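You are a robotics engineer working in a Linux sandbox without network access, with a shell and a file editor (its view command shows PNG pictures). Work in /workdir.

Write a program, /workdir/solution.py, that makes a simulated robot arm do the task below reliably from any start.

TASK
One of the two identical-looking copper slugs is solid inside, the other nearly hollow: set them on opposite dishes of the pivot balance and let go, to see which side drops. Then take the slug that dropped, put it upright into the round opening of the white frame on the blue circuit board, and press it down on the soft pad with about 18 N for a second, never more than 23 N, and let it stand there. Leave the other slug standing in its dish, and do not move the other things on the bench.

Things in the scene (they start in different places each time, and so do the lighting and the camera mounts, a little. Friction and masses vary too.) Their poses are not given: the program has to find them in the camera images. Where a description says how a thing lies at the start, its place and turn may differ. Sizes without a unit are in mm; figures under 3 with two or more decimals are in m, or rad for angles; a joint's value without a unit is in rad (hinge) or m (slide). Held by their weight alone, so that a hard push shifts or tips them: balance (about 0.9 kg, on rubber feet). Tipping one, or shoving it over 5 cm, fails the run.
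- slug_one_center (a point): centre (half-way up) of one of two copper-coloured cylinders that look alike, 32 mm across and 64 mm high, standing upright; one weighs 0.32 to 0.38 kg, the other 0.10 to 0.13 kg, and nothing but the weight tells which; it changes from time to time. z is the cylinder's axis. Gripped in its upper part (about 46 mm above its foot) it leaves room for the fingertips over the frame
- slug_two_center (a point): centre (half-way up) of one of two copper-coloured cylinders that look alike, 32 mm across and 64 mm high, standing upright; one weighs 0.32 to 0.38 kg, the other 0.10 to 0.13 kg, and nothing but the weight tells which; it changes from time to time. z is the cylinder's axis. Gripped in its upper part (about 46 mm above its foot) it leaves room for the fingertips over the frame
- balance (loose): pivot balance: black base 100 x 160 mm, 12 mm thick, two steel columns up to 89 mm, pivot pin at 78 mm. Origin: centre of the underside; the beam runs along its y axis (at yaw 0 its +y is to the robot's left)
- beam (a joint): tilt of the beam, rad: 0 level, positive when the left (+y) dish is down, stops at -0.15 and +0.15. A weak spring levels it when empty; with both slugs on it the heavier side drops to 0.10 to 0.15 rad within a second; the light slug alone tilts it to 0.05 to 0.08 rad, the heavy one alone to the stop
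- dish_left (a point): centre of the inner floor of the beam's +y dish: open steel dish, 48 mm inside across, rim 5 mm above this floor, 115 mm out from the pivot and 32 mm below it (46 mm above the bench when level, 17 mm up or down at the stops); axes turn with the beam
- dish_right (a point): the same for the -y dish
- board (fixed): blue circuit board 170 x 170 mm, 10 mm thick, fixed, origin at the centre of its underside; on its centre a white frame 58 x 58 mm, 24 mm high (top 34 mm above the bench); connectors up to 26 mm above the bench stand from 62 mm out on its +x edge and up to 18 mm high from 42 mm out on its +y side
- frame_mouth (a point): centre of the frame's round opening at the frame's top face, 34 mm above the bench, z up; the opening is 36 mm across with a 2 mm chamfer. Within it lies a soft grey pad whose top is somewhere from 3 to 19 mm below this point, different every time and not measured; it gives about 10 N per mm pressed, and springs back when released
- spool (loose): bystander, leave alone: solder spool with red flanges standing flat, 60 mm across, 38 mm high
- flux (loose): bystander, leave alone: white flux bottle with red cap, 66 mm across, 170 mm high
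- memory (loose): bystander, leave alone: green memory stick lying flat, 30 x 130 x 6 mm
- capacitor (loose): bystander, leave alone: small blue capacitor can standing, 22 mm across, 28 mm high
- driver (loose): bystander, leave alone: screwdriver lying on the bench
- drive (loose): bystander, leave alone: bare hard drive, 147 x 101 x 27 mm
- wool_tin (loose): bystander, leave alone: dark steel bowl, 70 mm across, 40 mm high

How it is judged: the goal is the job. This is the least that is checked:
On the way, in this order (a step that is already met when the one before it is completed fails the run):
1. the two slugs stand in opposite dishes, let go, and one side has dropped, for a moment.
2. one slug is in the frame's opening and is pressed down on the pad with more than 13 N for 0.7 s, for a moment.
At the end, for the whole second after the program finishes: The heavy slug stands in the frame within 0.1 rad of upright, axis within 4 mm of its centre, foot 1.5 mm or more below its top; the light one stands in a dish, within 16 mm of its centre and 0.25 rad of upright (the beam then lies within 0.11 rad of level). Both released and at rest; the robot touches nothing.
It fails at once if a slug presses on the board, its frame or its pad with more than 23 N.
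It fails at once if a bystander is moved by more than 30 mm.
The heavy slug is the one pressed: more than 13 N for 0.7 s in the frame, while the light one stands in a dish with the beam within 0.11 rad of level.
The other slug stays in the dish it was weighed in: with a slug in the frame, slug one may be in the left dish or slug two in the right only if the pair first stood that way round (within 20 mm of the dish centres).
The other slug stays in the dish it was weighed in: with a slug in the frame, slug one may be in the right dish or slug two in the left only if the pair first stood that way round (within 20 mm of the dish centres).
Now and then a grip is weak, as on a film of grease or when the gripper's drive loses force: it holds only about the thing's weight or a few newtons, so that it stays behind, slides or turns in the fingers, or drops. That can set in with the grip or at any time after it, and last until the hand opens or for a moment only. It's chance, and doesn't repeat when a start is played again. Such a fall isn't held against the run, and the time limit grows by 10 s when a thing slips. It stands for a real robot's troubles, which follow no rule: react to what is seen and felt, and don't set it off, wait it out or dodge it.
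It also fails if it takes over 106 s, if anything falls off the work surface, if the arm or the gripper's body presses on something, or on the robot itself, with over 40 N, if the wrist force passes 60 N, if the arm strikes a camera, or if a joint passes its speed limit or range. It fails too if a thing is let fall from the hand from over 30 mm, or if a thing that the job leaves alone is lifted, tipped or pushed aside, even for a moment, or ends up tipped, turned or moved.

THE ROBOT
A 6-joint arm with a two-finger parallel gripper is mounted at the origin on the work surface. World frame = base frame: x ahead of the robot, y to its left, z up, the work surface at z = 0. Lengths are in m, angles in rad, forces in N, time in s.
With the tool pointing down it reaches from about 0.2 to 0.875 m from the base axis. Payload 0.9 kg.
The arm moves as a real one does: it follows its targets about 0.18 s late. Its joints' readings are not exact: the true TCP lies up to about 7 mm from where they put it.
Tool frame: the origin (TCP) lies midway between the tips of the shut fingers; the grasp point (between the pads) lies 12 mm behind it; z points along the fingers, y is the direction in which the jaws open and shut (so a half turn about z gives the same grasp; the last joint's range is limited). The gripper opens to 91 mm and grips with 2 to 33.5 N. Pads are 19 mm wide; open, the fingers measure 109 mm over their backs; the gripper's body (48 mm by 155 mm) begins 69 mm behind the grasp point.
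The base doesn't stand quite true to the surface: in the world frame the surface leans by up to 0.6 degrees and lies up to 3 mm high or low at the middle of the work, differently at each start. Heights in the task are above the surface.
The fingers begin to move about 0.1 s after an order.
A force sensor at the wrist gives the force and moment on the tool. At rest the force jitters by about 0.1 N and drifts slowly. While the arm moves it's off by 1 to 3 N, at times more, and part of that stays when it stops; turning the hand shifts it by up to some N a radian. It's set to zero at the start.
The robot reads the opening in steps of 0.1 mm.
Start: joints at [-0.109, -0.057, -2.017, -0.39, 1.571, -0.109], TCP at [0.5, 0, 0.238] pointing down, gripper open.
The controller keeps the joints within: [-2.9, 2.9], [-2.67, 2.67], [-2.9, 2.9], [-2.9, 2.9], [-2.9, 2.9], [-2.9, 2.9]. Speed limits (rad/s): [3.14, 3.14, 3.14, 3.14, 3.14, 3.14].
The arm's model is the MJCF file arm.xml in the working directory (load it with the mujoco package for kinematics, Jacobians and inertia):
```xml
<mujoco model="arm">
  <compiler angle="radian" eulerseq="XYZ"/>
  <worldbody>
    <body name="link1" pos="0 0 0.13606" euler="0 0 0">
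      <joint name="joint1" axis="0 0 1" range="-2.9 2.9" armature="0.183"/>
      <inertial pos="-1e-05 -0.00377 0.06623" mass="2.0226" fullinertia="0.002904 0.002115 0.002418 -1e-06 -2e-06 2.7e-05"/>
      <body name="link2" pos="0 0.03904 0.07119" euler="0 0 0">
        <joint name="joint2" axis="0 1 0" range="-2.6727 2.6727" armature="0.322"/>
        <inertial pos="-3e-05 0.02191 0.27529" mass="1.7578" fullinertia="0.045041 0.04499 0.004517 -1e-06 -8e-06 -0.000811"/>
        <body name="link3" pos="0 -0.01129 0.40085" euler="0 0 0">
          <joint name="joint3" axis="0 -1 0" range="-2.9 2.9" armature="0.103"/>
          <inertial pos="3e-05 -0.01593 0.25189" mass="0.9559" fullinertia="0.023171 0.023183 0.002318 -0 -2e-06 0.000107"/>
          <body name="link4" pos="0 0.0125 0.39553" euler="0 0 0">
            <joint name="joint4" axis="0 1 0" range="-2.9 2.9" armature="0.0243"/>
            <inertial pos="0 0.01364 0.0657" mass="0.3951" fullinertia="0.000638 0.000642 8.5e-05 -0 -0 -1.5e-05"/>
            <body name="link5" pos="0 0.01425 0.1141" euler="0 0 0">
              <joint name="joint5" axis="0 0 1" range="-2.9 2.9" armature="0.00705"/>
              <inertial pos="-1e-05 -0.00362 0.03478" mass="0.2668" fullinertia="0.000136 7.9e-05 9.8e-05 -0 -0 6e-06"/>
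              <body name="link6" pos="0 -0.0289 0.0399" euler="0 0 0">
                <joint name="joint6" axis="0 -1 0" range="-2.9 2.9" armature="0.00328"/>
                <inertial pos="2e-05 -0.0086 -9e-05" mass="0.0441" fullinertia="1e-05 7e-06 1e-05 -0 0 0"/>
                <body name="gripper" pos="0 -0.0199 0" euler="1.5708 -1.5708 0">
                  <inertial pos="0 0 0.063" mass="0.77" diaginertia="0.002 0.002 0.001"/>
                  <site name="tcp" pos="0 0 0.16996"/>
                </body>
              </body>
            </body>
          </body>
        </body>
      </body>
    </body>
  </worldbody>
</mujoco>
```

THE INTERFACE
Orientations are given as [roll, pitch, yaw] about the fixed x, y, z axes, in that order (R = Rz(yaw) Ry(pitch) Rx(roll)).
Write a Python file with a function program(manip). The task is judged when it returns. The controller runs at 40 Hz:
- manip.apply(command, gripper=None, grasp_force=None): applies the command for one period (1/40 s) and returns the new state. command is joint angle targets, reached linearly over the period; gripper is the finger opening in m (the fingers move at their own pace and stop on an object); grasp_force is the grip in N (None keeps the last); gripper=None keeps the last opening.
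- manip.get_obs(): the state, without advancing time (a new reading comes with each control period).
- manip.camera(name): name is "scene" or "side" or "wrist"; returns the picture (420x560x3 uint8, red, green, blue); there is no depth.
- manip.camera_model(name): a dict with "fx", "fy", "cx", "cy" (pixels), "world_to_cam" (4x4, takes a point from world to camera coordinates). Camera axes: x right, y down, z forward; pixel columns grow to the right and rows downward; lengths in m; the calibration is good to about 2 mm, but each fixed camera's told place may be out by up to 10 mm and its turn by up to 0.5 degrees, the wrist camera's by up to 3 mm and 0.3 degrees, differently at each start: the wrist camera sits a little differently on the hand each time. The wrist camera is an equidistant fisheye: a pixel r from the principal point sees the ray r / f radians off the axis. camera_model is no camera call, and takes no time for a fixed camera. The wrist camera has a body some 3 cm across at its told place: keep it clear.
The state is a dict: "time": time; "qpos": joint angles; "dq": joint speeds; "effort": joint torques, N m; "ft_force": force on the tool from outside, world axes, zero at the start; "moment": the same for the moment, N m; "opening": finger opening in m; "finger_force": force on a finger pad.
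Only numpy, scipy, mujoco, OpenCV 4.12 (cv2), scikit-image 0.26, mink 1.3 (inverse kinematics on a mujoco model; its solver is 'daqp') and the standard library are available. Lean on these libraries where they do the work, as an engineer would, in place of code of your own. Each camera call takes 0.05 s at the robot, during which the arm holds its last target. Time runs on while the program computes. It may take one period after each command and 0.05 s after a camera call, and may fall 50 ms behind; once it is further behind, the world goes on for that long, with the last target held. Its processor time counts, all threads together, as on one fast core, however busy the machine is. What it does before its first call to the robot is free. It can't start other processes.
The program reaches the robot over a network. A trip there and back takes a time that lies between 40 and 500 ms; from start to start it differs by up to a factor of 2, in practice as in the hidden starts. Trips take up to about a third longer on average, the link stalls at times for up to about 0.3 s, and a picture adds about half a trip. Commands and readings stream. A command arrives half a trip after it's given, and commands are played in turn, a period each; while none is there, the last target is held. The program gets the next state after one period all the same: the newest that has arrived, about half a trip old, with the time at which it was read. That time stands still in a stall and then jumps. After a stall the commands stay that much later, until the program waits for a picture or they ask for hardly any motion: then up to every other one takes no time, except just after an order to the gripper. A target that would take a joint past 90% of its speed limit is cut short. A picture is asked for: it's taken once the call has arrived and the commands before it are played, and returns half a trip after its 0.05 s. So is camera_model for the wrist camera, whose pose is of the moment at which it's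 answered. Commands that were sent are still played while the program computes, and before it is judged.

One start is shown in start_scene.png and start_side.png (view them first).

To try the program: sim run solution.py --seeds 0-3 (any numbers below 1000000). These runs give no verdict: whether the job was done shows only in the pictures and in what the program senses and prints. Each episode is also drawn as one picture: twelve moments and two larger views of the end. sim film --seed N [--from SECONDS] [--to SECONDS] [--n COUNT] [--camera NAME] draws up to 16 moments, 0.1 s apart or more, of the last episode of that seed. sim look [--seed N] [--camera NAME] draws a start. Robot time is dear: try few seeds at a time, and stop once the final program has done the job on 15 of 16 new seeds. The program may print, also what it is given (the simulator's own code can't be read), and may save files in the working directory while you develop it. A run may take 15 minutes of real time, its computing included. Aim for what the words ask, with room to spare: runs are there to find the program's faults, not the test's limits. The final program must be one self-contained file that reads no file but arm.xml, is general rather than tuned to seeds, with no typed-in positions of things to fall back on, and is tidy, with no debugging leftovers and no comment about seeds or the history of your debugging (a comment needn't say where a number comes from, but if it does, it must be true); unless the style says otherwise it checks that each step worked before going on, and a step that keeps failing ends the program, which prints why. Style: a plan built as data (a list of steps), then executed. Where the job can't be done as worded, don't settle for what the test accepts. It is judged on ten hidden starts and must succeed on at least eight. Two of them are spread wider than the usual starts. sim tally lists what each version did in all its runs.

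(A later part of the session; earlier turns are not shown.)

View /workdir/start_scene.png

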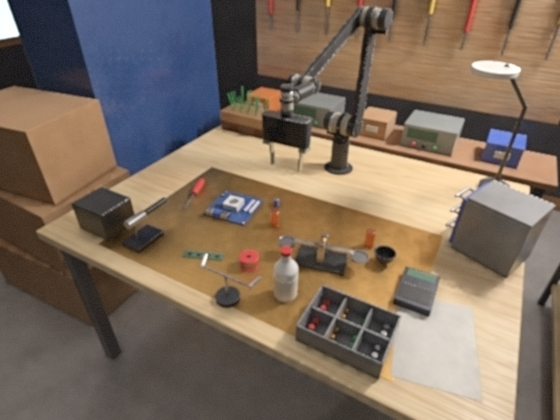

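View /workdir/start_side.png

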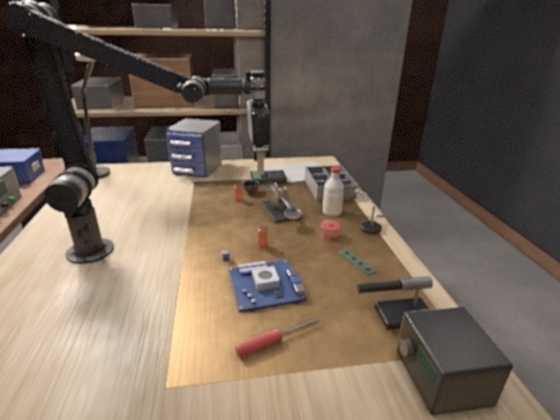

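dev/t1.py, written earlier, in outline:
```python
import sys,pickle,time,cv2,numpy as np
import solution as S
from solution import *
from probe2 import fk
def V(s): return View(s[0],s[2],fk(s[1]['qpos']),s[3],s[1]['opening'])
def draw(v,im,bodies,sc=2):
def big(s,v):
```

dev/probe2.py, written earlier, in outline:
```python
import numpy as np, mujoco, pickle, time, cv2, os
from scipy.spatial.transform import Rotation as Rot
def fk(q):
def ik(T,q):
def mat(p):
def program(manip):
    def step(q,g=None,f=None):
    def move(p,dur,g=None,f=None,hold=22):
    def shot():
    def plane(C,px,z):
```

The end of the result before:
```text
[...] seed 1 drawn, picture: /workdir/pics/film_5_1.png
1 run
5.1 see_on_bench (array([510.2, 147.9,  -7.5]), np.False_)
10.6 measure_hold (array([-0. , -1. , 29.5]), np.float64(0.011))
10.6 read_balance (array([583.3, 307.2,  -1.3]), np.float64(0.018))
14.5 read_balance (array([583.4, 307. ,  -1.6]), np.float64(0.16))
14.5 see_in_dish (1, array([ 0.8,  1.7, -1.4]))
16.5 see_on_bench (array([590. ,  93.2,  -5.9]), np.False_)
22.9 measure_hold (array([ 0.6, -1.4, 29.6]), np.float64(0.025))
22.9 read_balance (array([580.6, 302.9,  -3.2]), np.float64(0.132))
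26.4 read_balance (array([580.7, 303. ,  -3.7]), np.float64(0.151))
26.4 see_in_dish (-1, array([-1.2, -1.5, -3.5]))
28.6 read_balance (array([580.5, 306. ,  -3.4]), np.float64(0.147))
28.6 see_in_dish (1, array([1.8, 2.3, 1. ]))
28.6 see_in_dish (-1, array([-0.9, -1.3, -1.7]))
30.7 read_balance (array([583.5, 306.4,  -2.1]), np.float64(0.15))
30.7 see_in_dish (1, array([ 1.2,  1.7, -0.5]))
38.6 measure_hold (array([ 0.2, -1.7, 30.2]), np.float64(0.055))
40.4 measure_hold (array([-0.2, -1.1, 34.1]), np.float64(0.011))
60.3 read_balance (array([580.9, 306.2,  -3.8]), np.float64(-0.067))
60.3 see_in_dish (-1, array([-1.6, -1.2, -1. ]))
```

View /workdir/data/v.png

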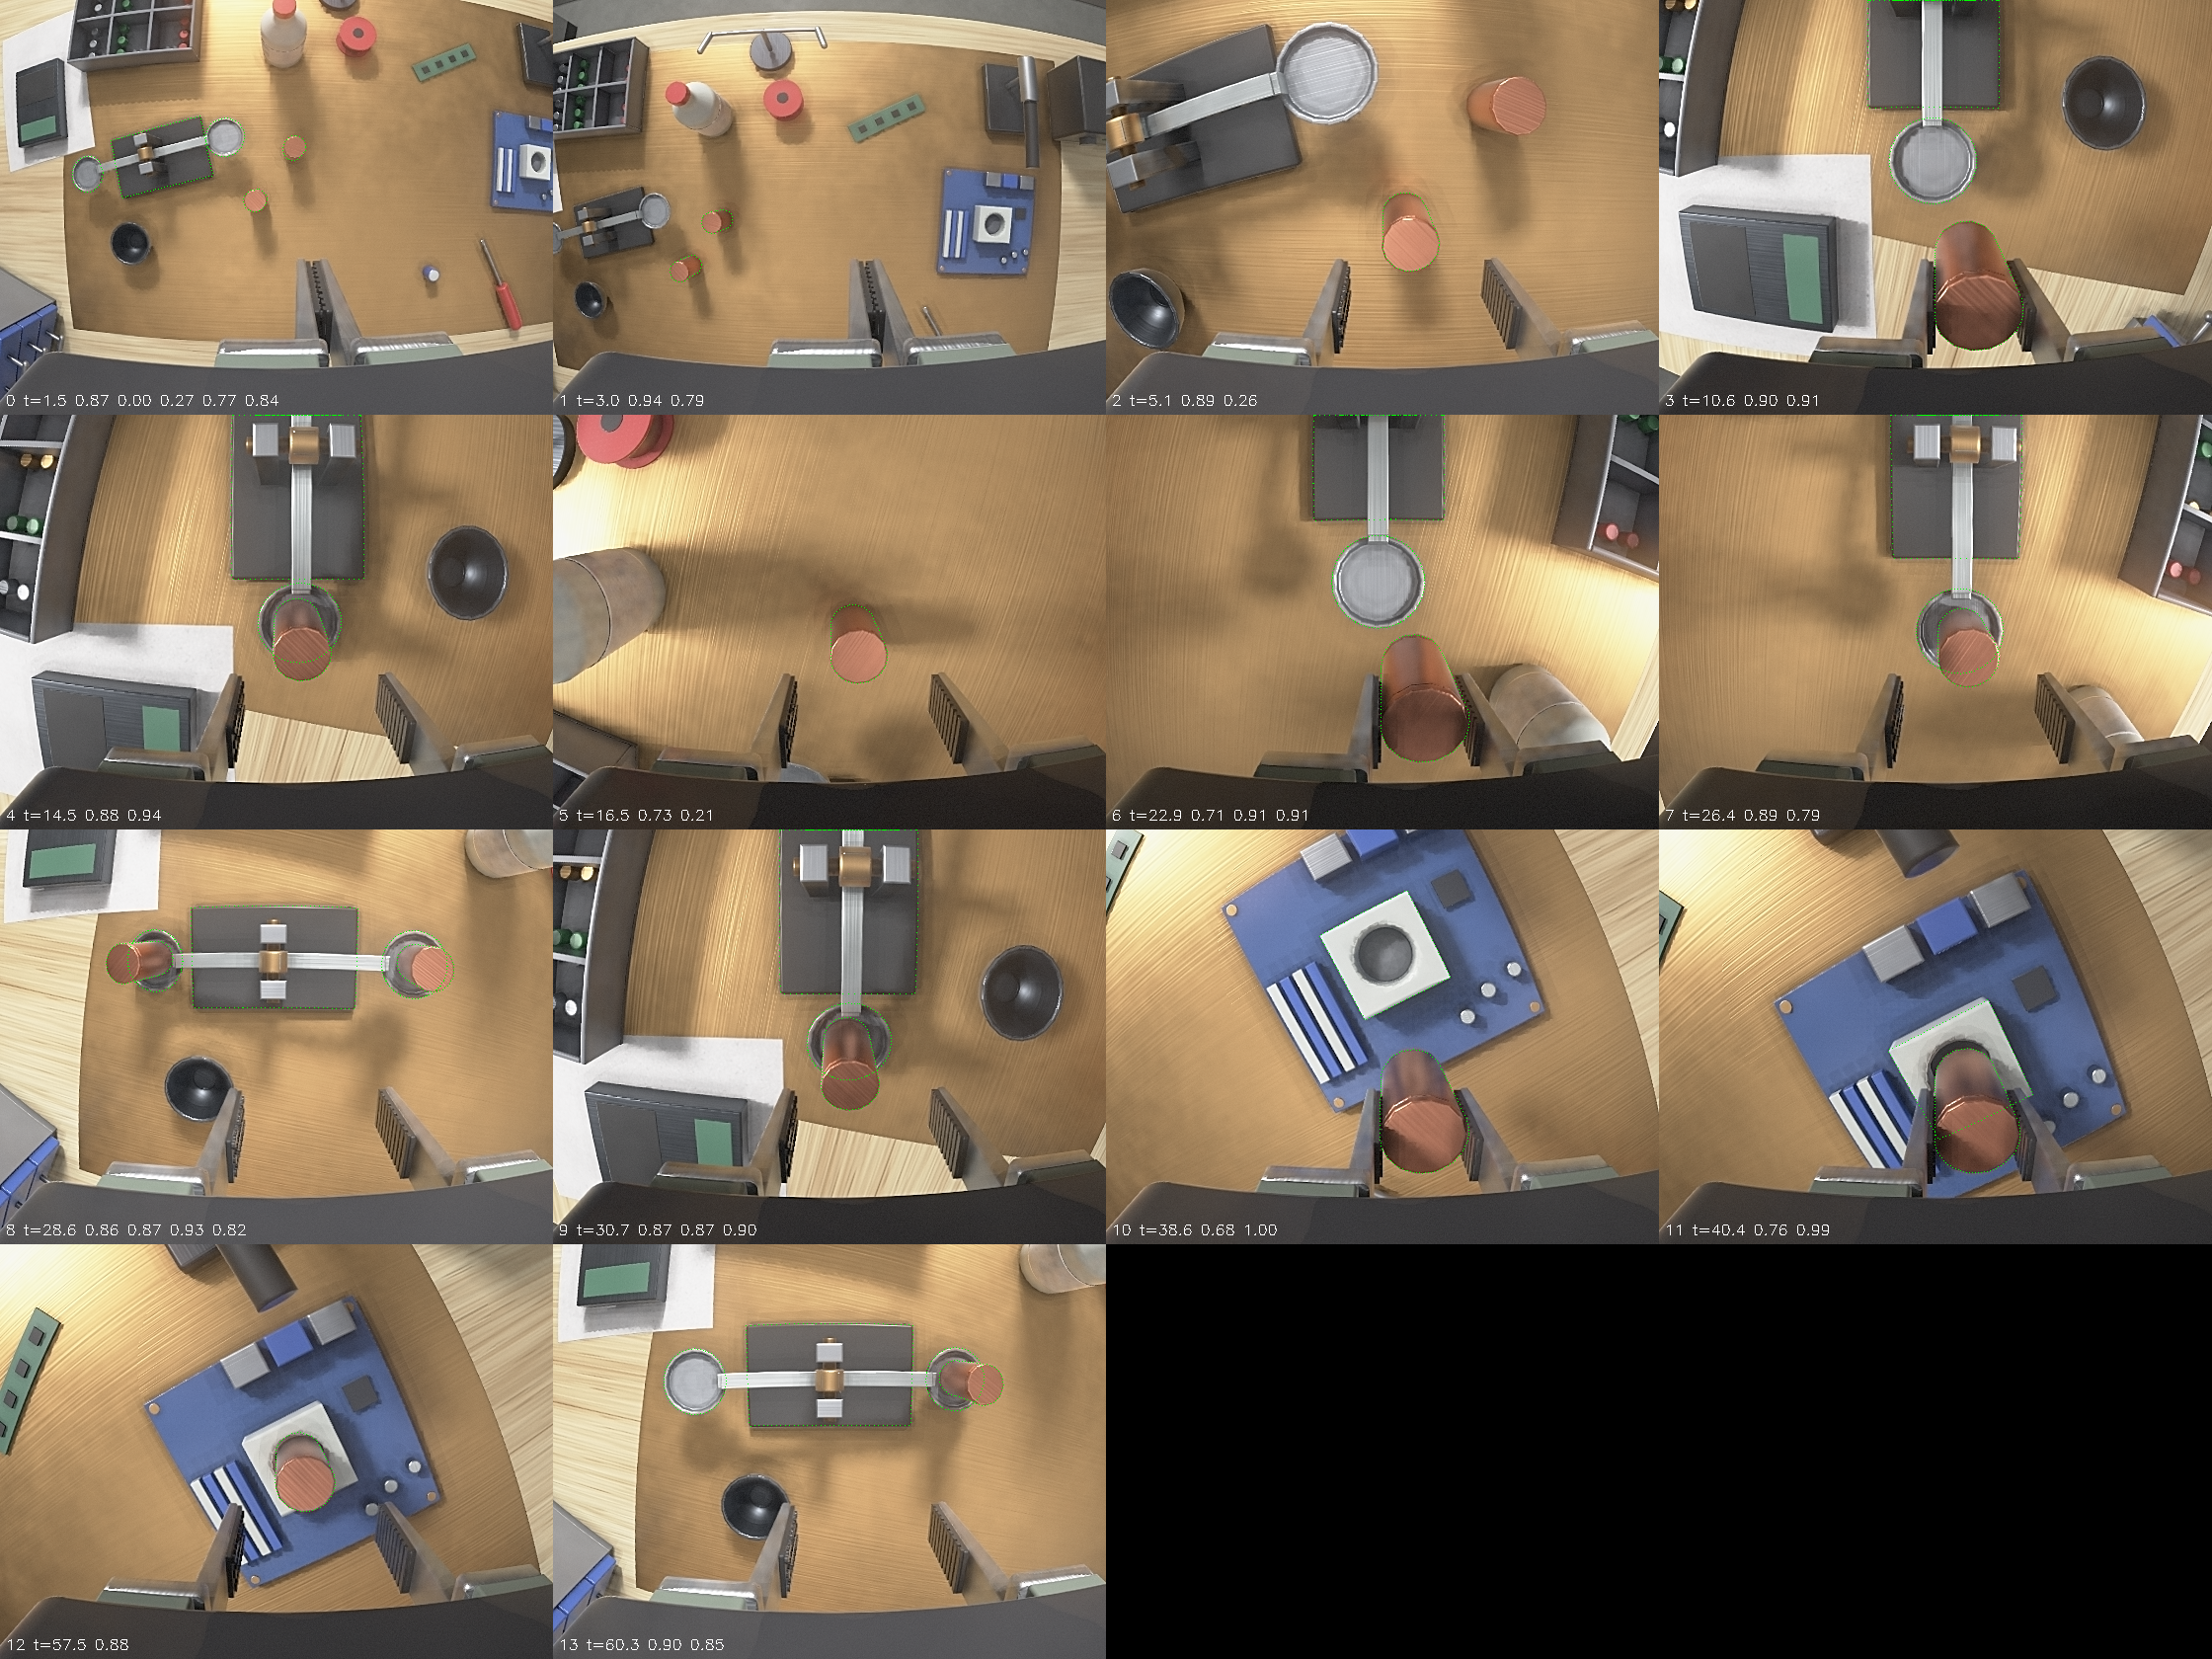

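```bash
cd /workdir; cat > dev/tr.py <<'EOF'
from t1 import *
log,shots,lens,mount,notes=pickle.load(open(f'data/r{sys.argv[1]}.pkl','rb'))
a,b=float(sys.argv[2]),float(sys.argv[3]); st=int(sys.argv[4])
np.set_printoptions(precision=1,suppress=True)
L=[l for l in log if a<=l[1]['time']<=b]
for q,o,k in L[::st]:
    m=fk(o['qpos'])[:3,3]*1e3
    print(f"{o['time']:.2f}",m,fk(q)[:3,3]*1e3-m,o['ft_force'],f"{o['opening']*1e3:.1f} {o['finger_force']:.1f}")
EOF
python dev/tr.py 0 40 57 14; echo; python dev/tr.py 0 11 14 8;  python dev/tr.py 0 31.5 35 8
python -c "
import pickle,cv2,numpy as np,sys
sys.path.insert(0,'dev')
from t1 import *
log,shots,lens,mount,notes=pickle.load(open('data/r0.pkl','rb'))
out=[]
for k in (2,3,6,10,11,9):
    im,o,fits=shots[k]; v=View(im,lens,fk(o['qpos']),mount,o['opening'])
    im=cv2.resize(im[...,::-1],None,fx=4,fy=4,interpolation=cv2.INTER_CUBIC); draw(v,im,[b for b,q in fits if len(b[0])>100][0],4)
    out.append(im[720:1480,1000:1560])
cv2.imwrite('data/v.png',np.vstack([np.hstack(out[:3]),np.hstack(out[3:])]))"
```

View /workdir/data/v.png

```text
40.01 [ 579.2 -348.5   70.5] [ 0.4  0.8 -0.2] [-3.5 -0.9 -3.6] 30.7 30.0
40.60 [ 579.9 -347.9   70.3] [ 2.  -0.1 -1.9] [-3.6 -0.6 -3.2] 30.7 30.0
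40.95 [ 582.  -348.    68.6] [-0.1 -0.  -0.2] [-2.9 -1.1 -3.4] 30.7 30.0
41.30 [ 581.9 -348.    68.4] [-0.   0.  -1.3] [-2.7 -0.9 -3.3] 30.7 30.0
41.65 [ 582.1 -348.1   67. ] [-0.2  0.1 -1.5] [-3.2 -0.9 -3.5] 30.7 30.0
42.00 [ 582.5 -348.3   65.9] [-0.5  0.4 -1.5] [-3.  -0.9 -3.2] 30.7 30.0
42.35 [ 582.1 -348.1   64.3] [-0.1  0.1 -1.5] [-3.  -1.  -3.2] 30.7 30.0
42.69 [ 581.9 -348.    62.6] [-0.   0.  -1.5] [-3.1 -0.9 -3.5] 30.7 30.0
43.05 [ 581.9 -348.    60.8] [ 0.   0.  -1.4] [-3.3 -1.2 -3.6] 30.7 30.0
43.39 [ 581.9 -348.    59. ] [ 0.   0.  -1.5] [-3.1 -1.1 -3.5] 30.7 30.0
43.75 [ 581.9 -348.    57.2] [ 0.   0.  -1.4] [-2.9 -1.2 -3.8] 30.7 30.0
44.10 [ 581.9 -348.    55.4] [ 0.   0.  -1.5] [-3.  -1.3 -3.4] 30.7 30.0
44.45 [ 582.  -347.9   53.7] [-0.  -0.  -1.4] [-3.  -1.  -3.5] 30.7 30.0
44.80 [ 582.  -347.9   52. ] [-0.1 -0.  -1.6] [-3.2 -0.9 -3. ] 30.7 30.0
45.15 [ 582.4 -348.2   51.5] [-0.5  0.3 -1.8] [-5.   0.   0.7] 30.6 30.0
45.49 [ 582.6 -348.4   51.1] [-0.9  0.5 -2.2] [-5.8  0.9  4.5] 30.6 30.0
45.85 [ 582.7 -348.4   50.8] [-1.2  0.6 -2.6] [-7.   1.4  6.6] 30.6 30.0
46.20 [ 582.8 -348.5   50.7] [-1.6  0.8 -3.1] [-7.2  1.5  7.2] 30.6 30.0
46.54 [ 582.8 -348.5   50.6] [-1.8  1.  -3.5] [-7.4  1.6  8. ] 30.6 30.0
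46.90 [ 582.8 -348.5   50.6] [-2.1  1.1 -3.9] [-7.1  1.6  8.4] 30.6 30.0
47.25 [ 582.8 -348.5   50.5] [-2.4  1.2 -4.2] [-7.3  1.7  9. ] 30.6 30.0
47.59 [ 582.9 -348.5   50.5] [-2.7  1.4 -4.6] [-7.1  1.2  9.3] 30.6 30.0
47.95 [ 582.8 -348.5   50.4] [-2.9  1.5 -4.9] [-7.   1.4  9.8] 30.6 30.0
48.29 [ 582.9 -348.5   50.4] [-3.2  1.6 -5.1] [-6.6  1.2 10.5] 30.6 30.0
48.65 [ 582.9 -348.5   50.4] [-3.4  1.7 -5.4] [-6.6  1.2 10.6] 30.6 30.0
49.00 [ 582.8 -348.5   50.3] [-3.6  1.8 -5.6] [-6.5  1.2 11.1] 30.6 30.0
49.35 [ 582.8 -348.5   50.3] [-3.8  1.9 -5.8] [-6.5  1.1 11.5] 30.6 30.0
49.70 [ 582.8 -348.5   50.2] [-4.  2. -6.] [-6.4  1.  11.9] 30.6 30.0
50.04 [ 582.8 -348.5   50.2] [-4.2  2.1 -6.1] [-6.2  0.8 12.1] 30.6 30.0
50.39 [ 582.8 -348.5   50.2] [-4.4  2.1 -6.2] [-5.9  0.8 12.6] 30.6 30.0
50.75 [ 582.8 -348.5   50.2] [-4.6  2.2 -6.3] [-6.   0.7 12.9] 30.6 30.0
51.09 [ 582.8 -348.5   50.1] [-4.7  2.3 -6.4] [-5.9  0.7 13.3] 30.6 30.0
51.44 [ 582.8 -348.5   50.1] [-4.9  2.3 -6.5] [-5.9  0.7 13.5] 30.6 30.0
51.80 [ 582.8 -348.5   50.1] [-5.   2.4 -6.5] [-5.6  0.6 13.5] 30.6 30.0
52.15 [ 582.7 -348.5   50.1] [-5.1  2.4 -6.6] [-5.3  0.4 13.2] 30.6 30.0
52.50 [ 582.7 -348.5   50.1] [-4.9  2.3 -6.3] [-5.1  0.3 13.2] 30.6 30.0
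52.85 [ 582.7 -348.5   50.2] [-4.4  2.1 -5.6] [-5.2  0.3 12.9] 30.6 30.0
53.20 [ 582.7 -348.5   50.2] [-3.7  1.7 -4.4] [-5.3  0.4 12.1] 30.6 30.0
53.55 [ 582.7 -348.5   50.4] [-2.7  1.2 -3. ] [-5.2  0.4 10.9] 30.6 30.0
53.90 [ 582.7 -348.5   50.5] [-1.7  0.8 -1.6] [-5.2  0.2  9.6] 30.6 30.0
54.25 [ 582.7 -348.5   50.7] [-0.8  0.4 -0.4] [-5.4  0.4  8.3] 30.6 30.0
54.60 [ 582.7 -348.5   50.8] [-0.3  0.1  0.5] [-5.8  0.5  7.3] 30.6 30.0
54.95 [ 582.8 -348.5   50.8] [-0.   0.   0.8] [-5.9  0.7  6.6] 30.6 30.0
55.30 [ 582.8 -348.5   50.9] [-0.  -0.   0.9] [-5.8  0.8  6.4] 30.6 30.0
55.64 [ 582.8 -348.5   50.9] [-0.  -0.   0.9] [-6.   0.9  6.5] 30.6 30.0
56.00 [ 582.8 -348.3   50.7] [-0.  -0.2  1. ] [-2.6 -1.2  0.9] 37.6 0.0
56.34 [ 582.3 -348.2   50.3] [ 0.1 -0.1 14.9] [-3.  -0.9  0.4] 57.9 0.0
56.70 [ 582.  -348.    77.3] [-0.8  0.5 41.4] [-2.9 -0.7 -0.5] 58.0 0.0

11.02 [541.4 443.2 135.9] [ 16.3 -23.5 -31. ] [-8.   1.  -2.6] 30.6 30.0
11.22 [555.9 422.1 111.4] [  1.9  -2.5 -27.3] [-7.3  0.4 -3.6] 30.6 30.0
11.42 [557.4 419.7  90.8] [ 0.4 -0.1 -6.8] [-7.3  0.5 -4.7] 30.6 30.0
11.61 [556.9 421.   85.1] [ 0.9 -1.3 -1.1] [-8.   1.2 -3.7] 30.6 30.0
11.82 [557.4 420.5  84.5] [ 0.4 -0.8 -3.8] [-7.6  0.4 -3.7] 30.6 30.0
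12.02 [557.7 420.3  83. ] [  0.1  -0.7 -10.7] [-7.1  0.1 -3.3] 30.6 30.0
12.22 [557.5 419.6  75. ] [ 0.3 -0.2 -5.9] [-7.4  0.7 -3.5] 30.6 30.0
12.42 [558.2 418.   70.4] [-0.2  0.9 -7.7] [-8.   0.5 -2.3] 30.6 30.0
12.62 [558.9 417.1  64.6] [-0.9  1.8 -2. ] [-7.5  0.5 -1.7] 30.6 30.0
12.81 [558.7 418.2  63.2] [-0.7  0.7 -0.6] [-7.7  0.5 -1.8] 30.6 30.0
13.01 [558.6 418.4  63. ] [-0.6  0.5 -0.4] [-7.3  0.3 -1.7] 30.6 30.0
13.22 [557.9 420.6  63.7] [ 0.1 -1.7 -1.1] [-7.5  0.6  0.8] 44.4 0.0
13.42 [557.5 421.2  63.7] [ 0.4 -1.9  1.9] [-7.5  0.9  0.6] 57.7 0.0
13.61 [557.3 420.2  63.4] [-0.1  1.9 29.4] [-7.4  0.8  0.1] 58.0 0.0
13.82 [557.1 420.   79. ] [-0.7  5.7 46. ] [-7.   0.2 -0.6] 58.0 0.0
31.51 [558.5 422.8 100.6] [ 0.2 -0.8 -5.3] [-7.8  1.   0.7] 58.0 0.0
31.72 [559.2 422.8  98.9] [  0.1  -4.4 -26.8] [-8.   1.1  0.9] 58.0 0.0
31.91 [559.3 421.2  83.5] [  0.4  -4.5 -23.1] [-7.4  1.3  0.5] 58.0 0.0
32.12 [559.2 417.5  64.4] [ 0.5 -0.8 -4. ] [-7.6  1.  -0.3] 58.0 0.0
32.32 [559.8 416.9  61.1] [-0.1 -0.2 -0.7] [-7.9  1.   0.7] 58.0 0.0
32.52 [559.8 416.8  60.7] [-0.1 -0.1 -0.3] [-7.9  1.2  0.8] 56.2 0.0
32.71 [559.6 416.8  60.5] [ 0.1 -0.1 -0.1] [-10.1   0.8   0.8] 30.9 5.5
32.92 [559.7 416.7  60.4] [ 0.  -0.   0.2] [-8.2  1.3  0.8] 30.6 30.0
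33.11 [559.7 416.7  60.4] [-0.   0.2  4.7] [-8.3  1.2  1. ] 30.7 30.0
33.32 [559.7 416.5  61.5] [-0.1  0.9 12.6] [-7.   1.2  0.5] 30.6 30.0
33.52 [559.5 417.   68.9] [ 0.   0.6 10.5] [-6.9  1.4 -1. ] 30.6 30.0
33.71 [559.1 416.6  74.9] [0.5 0.9 8.7] [-6.8  1.5 -2.3] 30.6 30.0
33.92 [558.6 416.8  79.1] [ 1.   0.4 14.3] [-7.8  0.5 -3.4] 30.6 30.0
34.12 [560.  415.8  89.5] [-0.4  1.4 14.3] [-7.8  0.2 -3.8] 30.7 30.0
34.32 [559.2 414.9  96.8] [ 0.4  2.4 25.1] [-7.9 -0.5 -4.3] 30.7 30.0
34.52 [559.9 416.1 113.8] [-0.3  1.1 20.8] [-6.9  0.2 -3.5] 30.7 30.0
34.72 [558.7 418.8 129.6] [ 0.9 -1.6  7. ] [-7.8  0.3 -3.7] 30.7 30.0
34.91 [558.9 418.3 135.4] [ 0.7 -1.  23.3] [-7.3  0.3 -3.5] 30.7 30.0
```

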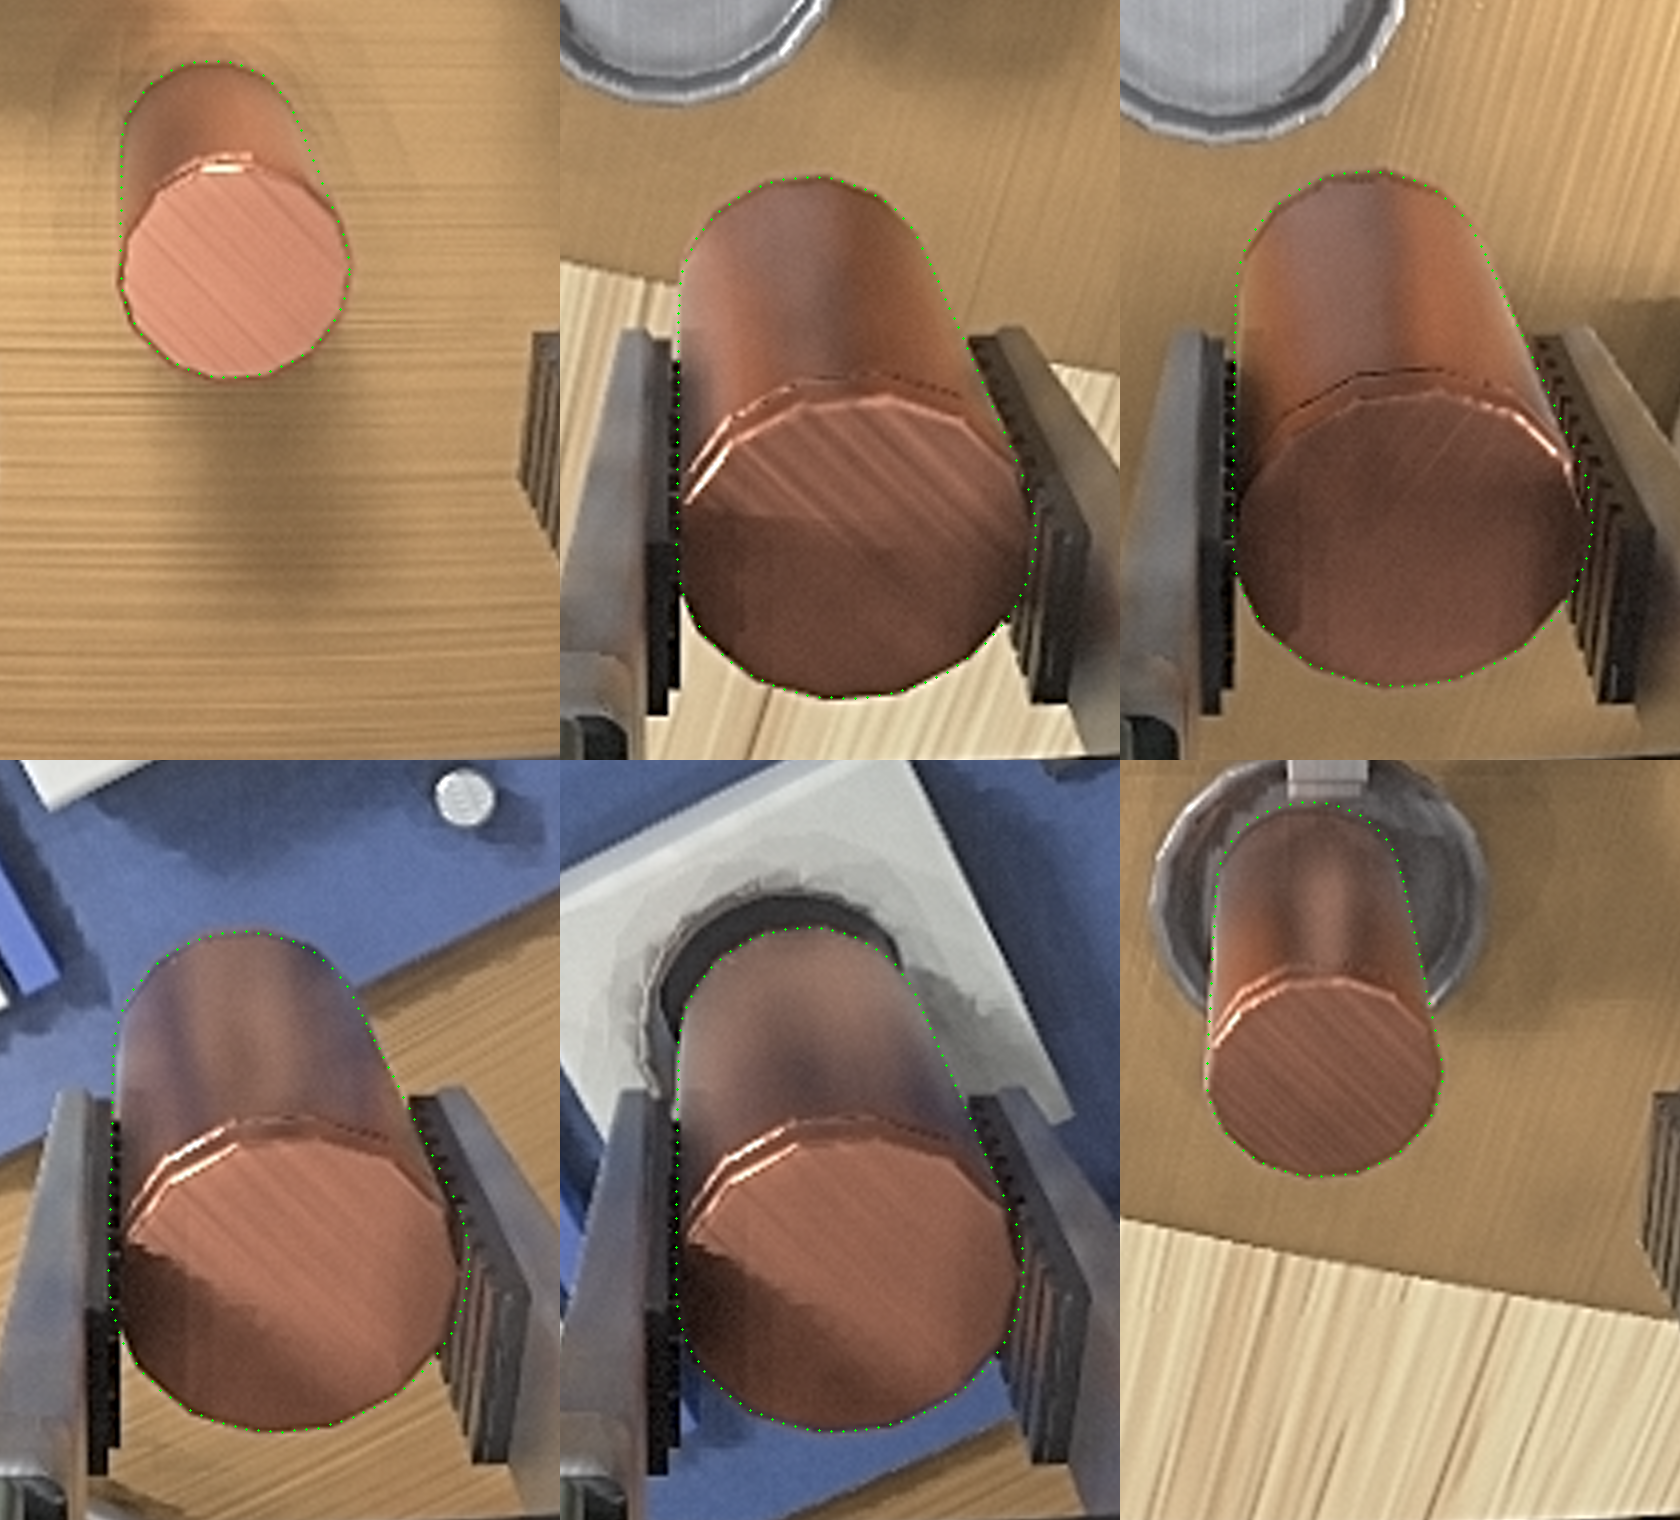

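```bash
cd /workdir; cat > dev/j.py <<'EOF'
from t1 import *
import probe2 as P, mujoco
np.set_printoptions(precision=2,suppress=True)
def tab(L,tare):
  for l in L:
    q,o=l[:2]; fk(o['qpos']); J=np.zeros((6,6)); mujoco.mj_jacSite(P.m,P.d,J[:3],J[3:],0)
    f=o['ft_force']-tare['ft_force']
    print(f"{o['time']:.2f}",'e',(o['qpos']-q)[:5]*1e3,'eff',(o['effort']-tare['effort'])[:5],'JF',(J[:3].T@f)[:5],f)
log=pickle.load(open('data/r0.pkl','rb'))[0]
t=[l for l in log if l[1]['time']>41.1][0][1]
tab([l for l in log if 44<l[1]['time']<56][::14],t)
log=pickle.load(open('data/p2_0.pkl','rb'))[0]
print(); tab(log[-76:-20:6],log[-170][1])
EOF
python dev/j.py
```

```text
44.02 e [-0.02 -2.48  0.61  3.08 -0.04] eff [ 0.08 -0.1  -2.25 -0.74  0.04] JF [-0.15 -0.11  0.06 -0.02 -0.05] [-0.17 -0.16  0.18]
44.38 e [ 0.08 -2.5   0.6   3.11 -0.04] eff [-0.01 -0.12 -2.28 -0.7   0.09] JF [-0.13  0.1  -0.19  0.08 -0.05] [-0.37  0.01 -0.08]
44.73 e [ 0.1  -2.48  0.57  3.04 -0.04] eff [-0.05 -0.12 -2.34 -0.74  0.08] JF [-0.18  0.34 -0.28  0.1  -0.06] [-0.28 -0.15 -0.46]
45.08 e [ 0.13 -2.21  0.96  1.44 -0.05] eff [-0.14  1.78 -2.91 -0.68  0.07] JF [-0.14 -1.98  0.5  -0.08 -0.08] [-1.95  0.92  3.42]
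45.42 e [ 0.25 -2.39  1.63  1.27 -0.09] eff [-0.29  3.81 -3.69 -0.5   0.1 ] JF [-0.05 -4.36  1.54 -0.38 -0.08] [-3.07  1.76  7.25]
45.77 e [ 0.31 -2.39  2.24  0.78 -0.13] eff [-0.41  5.41 -4.3  -0.32  0.11] JF [-0.09 -6.01  2.18 -0.55 -0.11] [-4.11  2.31  9.96]
46.12 e [ 0.37 -2.63  2.8   0.36 -0.13] eff [-0.48  5.84 -4.55 -0.19  0.1 ] JF [-0.05 -6.3   2.26 -0.57 -0.1 ] [-4.34  2.5  10.46]
46.48 e [ 0.45 -2.91  3.21  0.1  -0.15] eff [-0.5   6.22 -4.74 -0.13  0.11] JF [-0.13 -6.9   2.56 -0.66 -0.13] [-4.64  2.55 11.42]
46.83 e [ 0.53 -3.13  3.63 -0.32 -0.15] eff [-0.55  6.49 -5.   -0.04  0.13] JF [-0.1  -7.23  2.81 -0.76 -0.12] [-4.52  2.54 11.87]
47.17 e [ 0.6  -3.34  4.03 -0.58 -0.15] eff [-0.59  6.76 -5.21  0.04  0.1 ] JF [-0.05 -7.61  3.06 -0.85 -0.11] [-4.49  2.59 12.43]
47.52 e [ 0.68 -3.51  4.42 -1.04 -0.14] eff [-0.64  6.95 -5.45  0.15  0.11] JF [-0.15 -7.75  3.26 -0.94 -0.13] [-4.34  2.33 12.59]
47.88 e [ 0.77 -3.66  4.77 -1.35 -0.15] eff [-0.69  7.13 -5.65  0.24  0.1 ] JF [-0.1  -8.21  3.55 -1.05 -0.12] [-4.31  2.41 13.27]
48.23 e [ 0.84 -3.76  5.13 -1.67 -0.15] eff [-0.75  7.24 -5.89  0.35  0.09] JF [-0.1  -8.56  3.83 -1.15 -0.11] [-4.22  2.36 13.76]
48.58 e [ 0.9  -3.83  5.47 -2.1  -0.14] eff [-0.78  7.28 -6.08  0.42  0.1 ] JF [-0.07 -8.8   4.16 -1.29 -0.1 ] [-3.8   2.16 14.01]
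48.92 e [ 0.96 -3.87  5.81 -2.38 -0.13] eff [-0.78  7.36 -6.29  0.5   0.11] JF [-0.03 -9.09  4.31 -1.34 -0.09] [-3.87  2.26 14.47]
49.27 e [ 1.03 -3.87  6.14 -2.68 -0.13] eff [-0.87  7.38 -6.47  0.54  0.11] JF [-0.07 -9.47  4.59 -1.45 -0.1 ] [-3.82  2.17 15.  ]
49.62 e [ 1.09 -3.82  6.47 -2.96 -0.13] eff [-0.87  7.33 -6.7   0.63  0.08] JF [-0.12 -9.73  4.82 -1.54 -0.11] [-3.73  2.03 15.35]
49.98 e [ 1.16 -3.75  6.81 -3.4  -0.12] eff [-0.93  7.22 -6.85  0.76  0.1 ] JF [-0.14 -9.88  5.05 -1.64 -0.11] [-3.45  1.83 15.49]
50.32 e [ 1.23 -3.69  7.1  -3.64 -0.13] eff [-0.94  7.16 -7.05  0.81  0.1 ] JF [ -0.15 -10.13   5.25  -1.71  -0.11] [-3.4   1.77 15.85]
50.67 e [ 1.3  -3.59  7.37 -3.94 -0.13] eff [-0.97  7.07 -7.23  0.9   0.08] JF [ -0.15 -10.46   5.5   -1.81  -0.11] [-3.32  1.72 16.31]
51.02 e [ 1.38 -3.46  7.65 -4.21 -0.12] eff [-1.03  6.89 -7.41  0.99  0.07] JF [ -0.11 -10.72   5.73  -1.9   -0.09] [-3.16  1.7  16.66]
51.38 e [ 1.44 -3.3   7.93 -4.47 -0.12] eff [-1.09  6.68 -7.56  1.05  0.16] JF [ -0.14 -10.92   5.85  -1.94  -0.11] [-3.22  1.68 16.96]
51.73 e [ 1.51 -3.12  8.22 -4.71 -0.11] eff [-1.14  6.56 -7.7   1.1   0.11] JF [ -0.09 -11.09   6.02  -2.01  -0.09] [-3.03  1.65 17.18]
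52.08 e [ 1.54 -3.17  8.2  -5.06 -0.1 ] eff [-1.18  6.48 -7.81  1.17  0.1 ] JF [ -0.14 -10.9    6.1   -2.06  -0.09] [-2.61  1.33 16.77]
52.42 e [ 1.5  -3.09  7.83 -5.3  -0.1 ] eff [-1.17  6.46 -7.85  1.18  0.12] JF [ -0.13 -10.94   6.17  -2.09  -0.09] [-2.51  1.28 16.81]
52.77 e [ 1.38 -2.67  7.12 -5.16 -0.09] eff [-1.11  6.27 -7.67  1.16  0.11] JF [ -0.12 -10.75   6.07  -2.06  -0.08] [-2.44  1.25 16.51]
53.12 e [ 1.16 -1.98  5.86 -4.9  -0.07] eff [-1.01  5.78 -7.15  1.13  0.11] JF [ -0.13 -10.23   5.69  -1.92  -0.09] [-2.53  1.29 15.77]
53.47 e [ 0.88 -1.11  4.18 -4.55 -0.05] eff [-0.9   5.01 -6.37  1.05  0.08] JF [-0.12 -9.56  5.26 -1.77 -0.08] [-2.49  1.29 14.76]
53.83 e [ 0.58 -0.23  2.36 -4.15 -0.03] eff [-0.68  4.1  -5.37  0.92  0.11] JF [-0.14 -8.66  4.65 -1.55 -0.09] [-2.55  1.28 13.46]
54.17 e [ 0.31  0.51  0.74 -3.75 -0.01] eff [-0.53  3.15 -4.4   0.83  0.09] JF [-0.18 -7.74  4.08 -1.35 -0.11] [-2.5   1.18 12.07]
54.52 e [ 0.12  1.09 -0.3  -3.4  -0.  ] eff [-0.4   2.35 -3.66  0.72  0.1 ] JF [-0.17 -6.85  3.29 -1.04 -0.11] [-2.97  1.49 10.89]
54.86 e [ 0.03  1.36 -0.83 -3.19  0.01] eff [-0.31  1.8  -3.2   0.68  0.1 ] JF [-0.14 -6.44  2.93 -0.9  -0.11] [-3.12  1.62 10.32]
55.23 e [ 0.02  1.41 -0.88 -3.07 -0.01] eff [-0.28  1.5  -2.96  0.57  0.09] JF [-0.16 -6.08  2.61 -0.78 -0.12] [-3.32  1.71  9.84]
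55.57 e [ 0.01  1.42 -0.85 -2.99 -0.  ] eff [-0.26  1.5  -2.95  0.56  0.04] JF [-0.05 -6.16  2.7  -0.82 -0.08] [-3.16  1.8   9.94]
55.91 e [ 0.02  1.42 -0.85 -2.99 -0.01] eff [-0.28  1.48 -2.96  0.6   0.09] JF [-0.1  -6.12  2.65 -0.8  -0.1 ] [-3.25  1.77  9.89]

21.68 e [ 0.03 -3.27  0.44  3.71  0.04] eff [-0.17 -0.13 -0.22  0.   -0.03] JF [ 0.16 -0.05  0.12 -0.05  0.08] [0.27 0.31 0.03]
21.83 e [ 0.04 -3.4   0.49  3.56  0.15] eff [-0.17  0.36 -0.3   0.08 -0.03] JF [ 0.27 -0.7   0.39 -0.18  0.12] [-0.2   0.62  1.66]
21.98 e [ 0.06 -3.99  0.7   2.94  0.54] eff [-0.2   1.7  -0.53  0.24 -0.05] JF [ 0.34 -2.16  0.45 -0.27  0.09] [-2.66  1.09  5.78]
22.12 e [ 0.08 -3.03  0.74  0.66  1.07] eff [-0.21  3.22 -0.78  0.42 -0.06] JF [ 0.43 -3.81  0.82 -0.49  0.08] [-4.71  1.57 10.19]
22.28 e [ 0.07 -2.52  0.75 -0.64  1.69] eff [-0.21  3.53 -0.81  0.47 -0.09] JF [ 0.46 -4.05  0.81 -0.5   0.08] [-5.16  1.69 10.89]
22.43 e [ 0.08 -2.47  0.74 -0.83  1.72] eff [-0.21  3.57 -0.81  0.44 -0.08] JF [ 0.52 -4.18  0.8  -0.51  0.11] [-5.38  1.85 11.25]
22.57 e [ 0.08 -2.45  0.74 -0.86  1.73] eff [-0.18  3.61 -0.83  0.44 -0.07] JF [ 0.52 -4.15  0.71 -0.47  0.1 ] [-5.54  1.86 11.25]
22.73 e [ 0.08 -2.45  0.73 -0.87  1.74] eff [-0.21  3.61 -0.82  0.41 -0.07] JF [ 0.46 -4.11  0.7  -0.46  0.07] [-5.53  1.74 11.14]
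22.88 e [ 0.08 -2.45  0.73 -0.87  1.73] eff [-0.21  3.6  -0.84  0.41 -0.08] JF [ 0.49 -4.13  0.72 -0.47  0.09] [-5.49  1.8  11.18]
23.02 e [ 0.07 -2.45  0.74 -0.87  1.73] eff [-0.22  3.59 -0.83  0.43 -0.04] JF [ 0.51 -4.18  0.77 -0.49  0.1 ] [-5.46  1.82 11.27]
```

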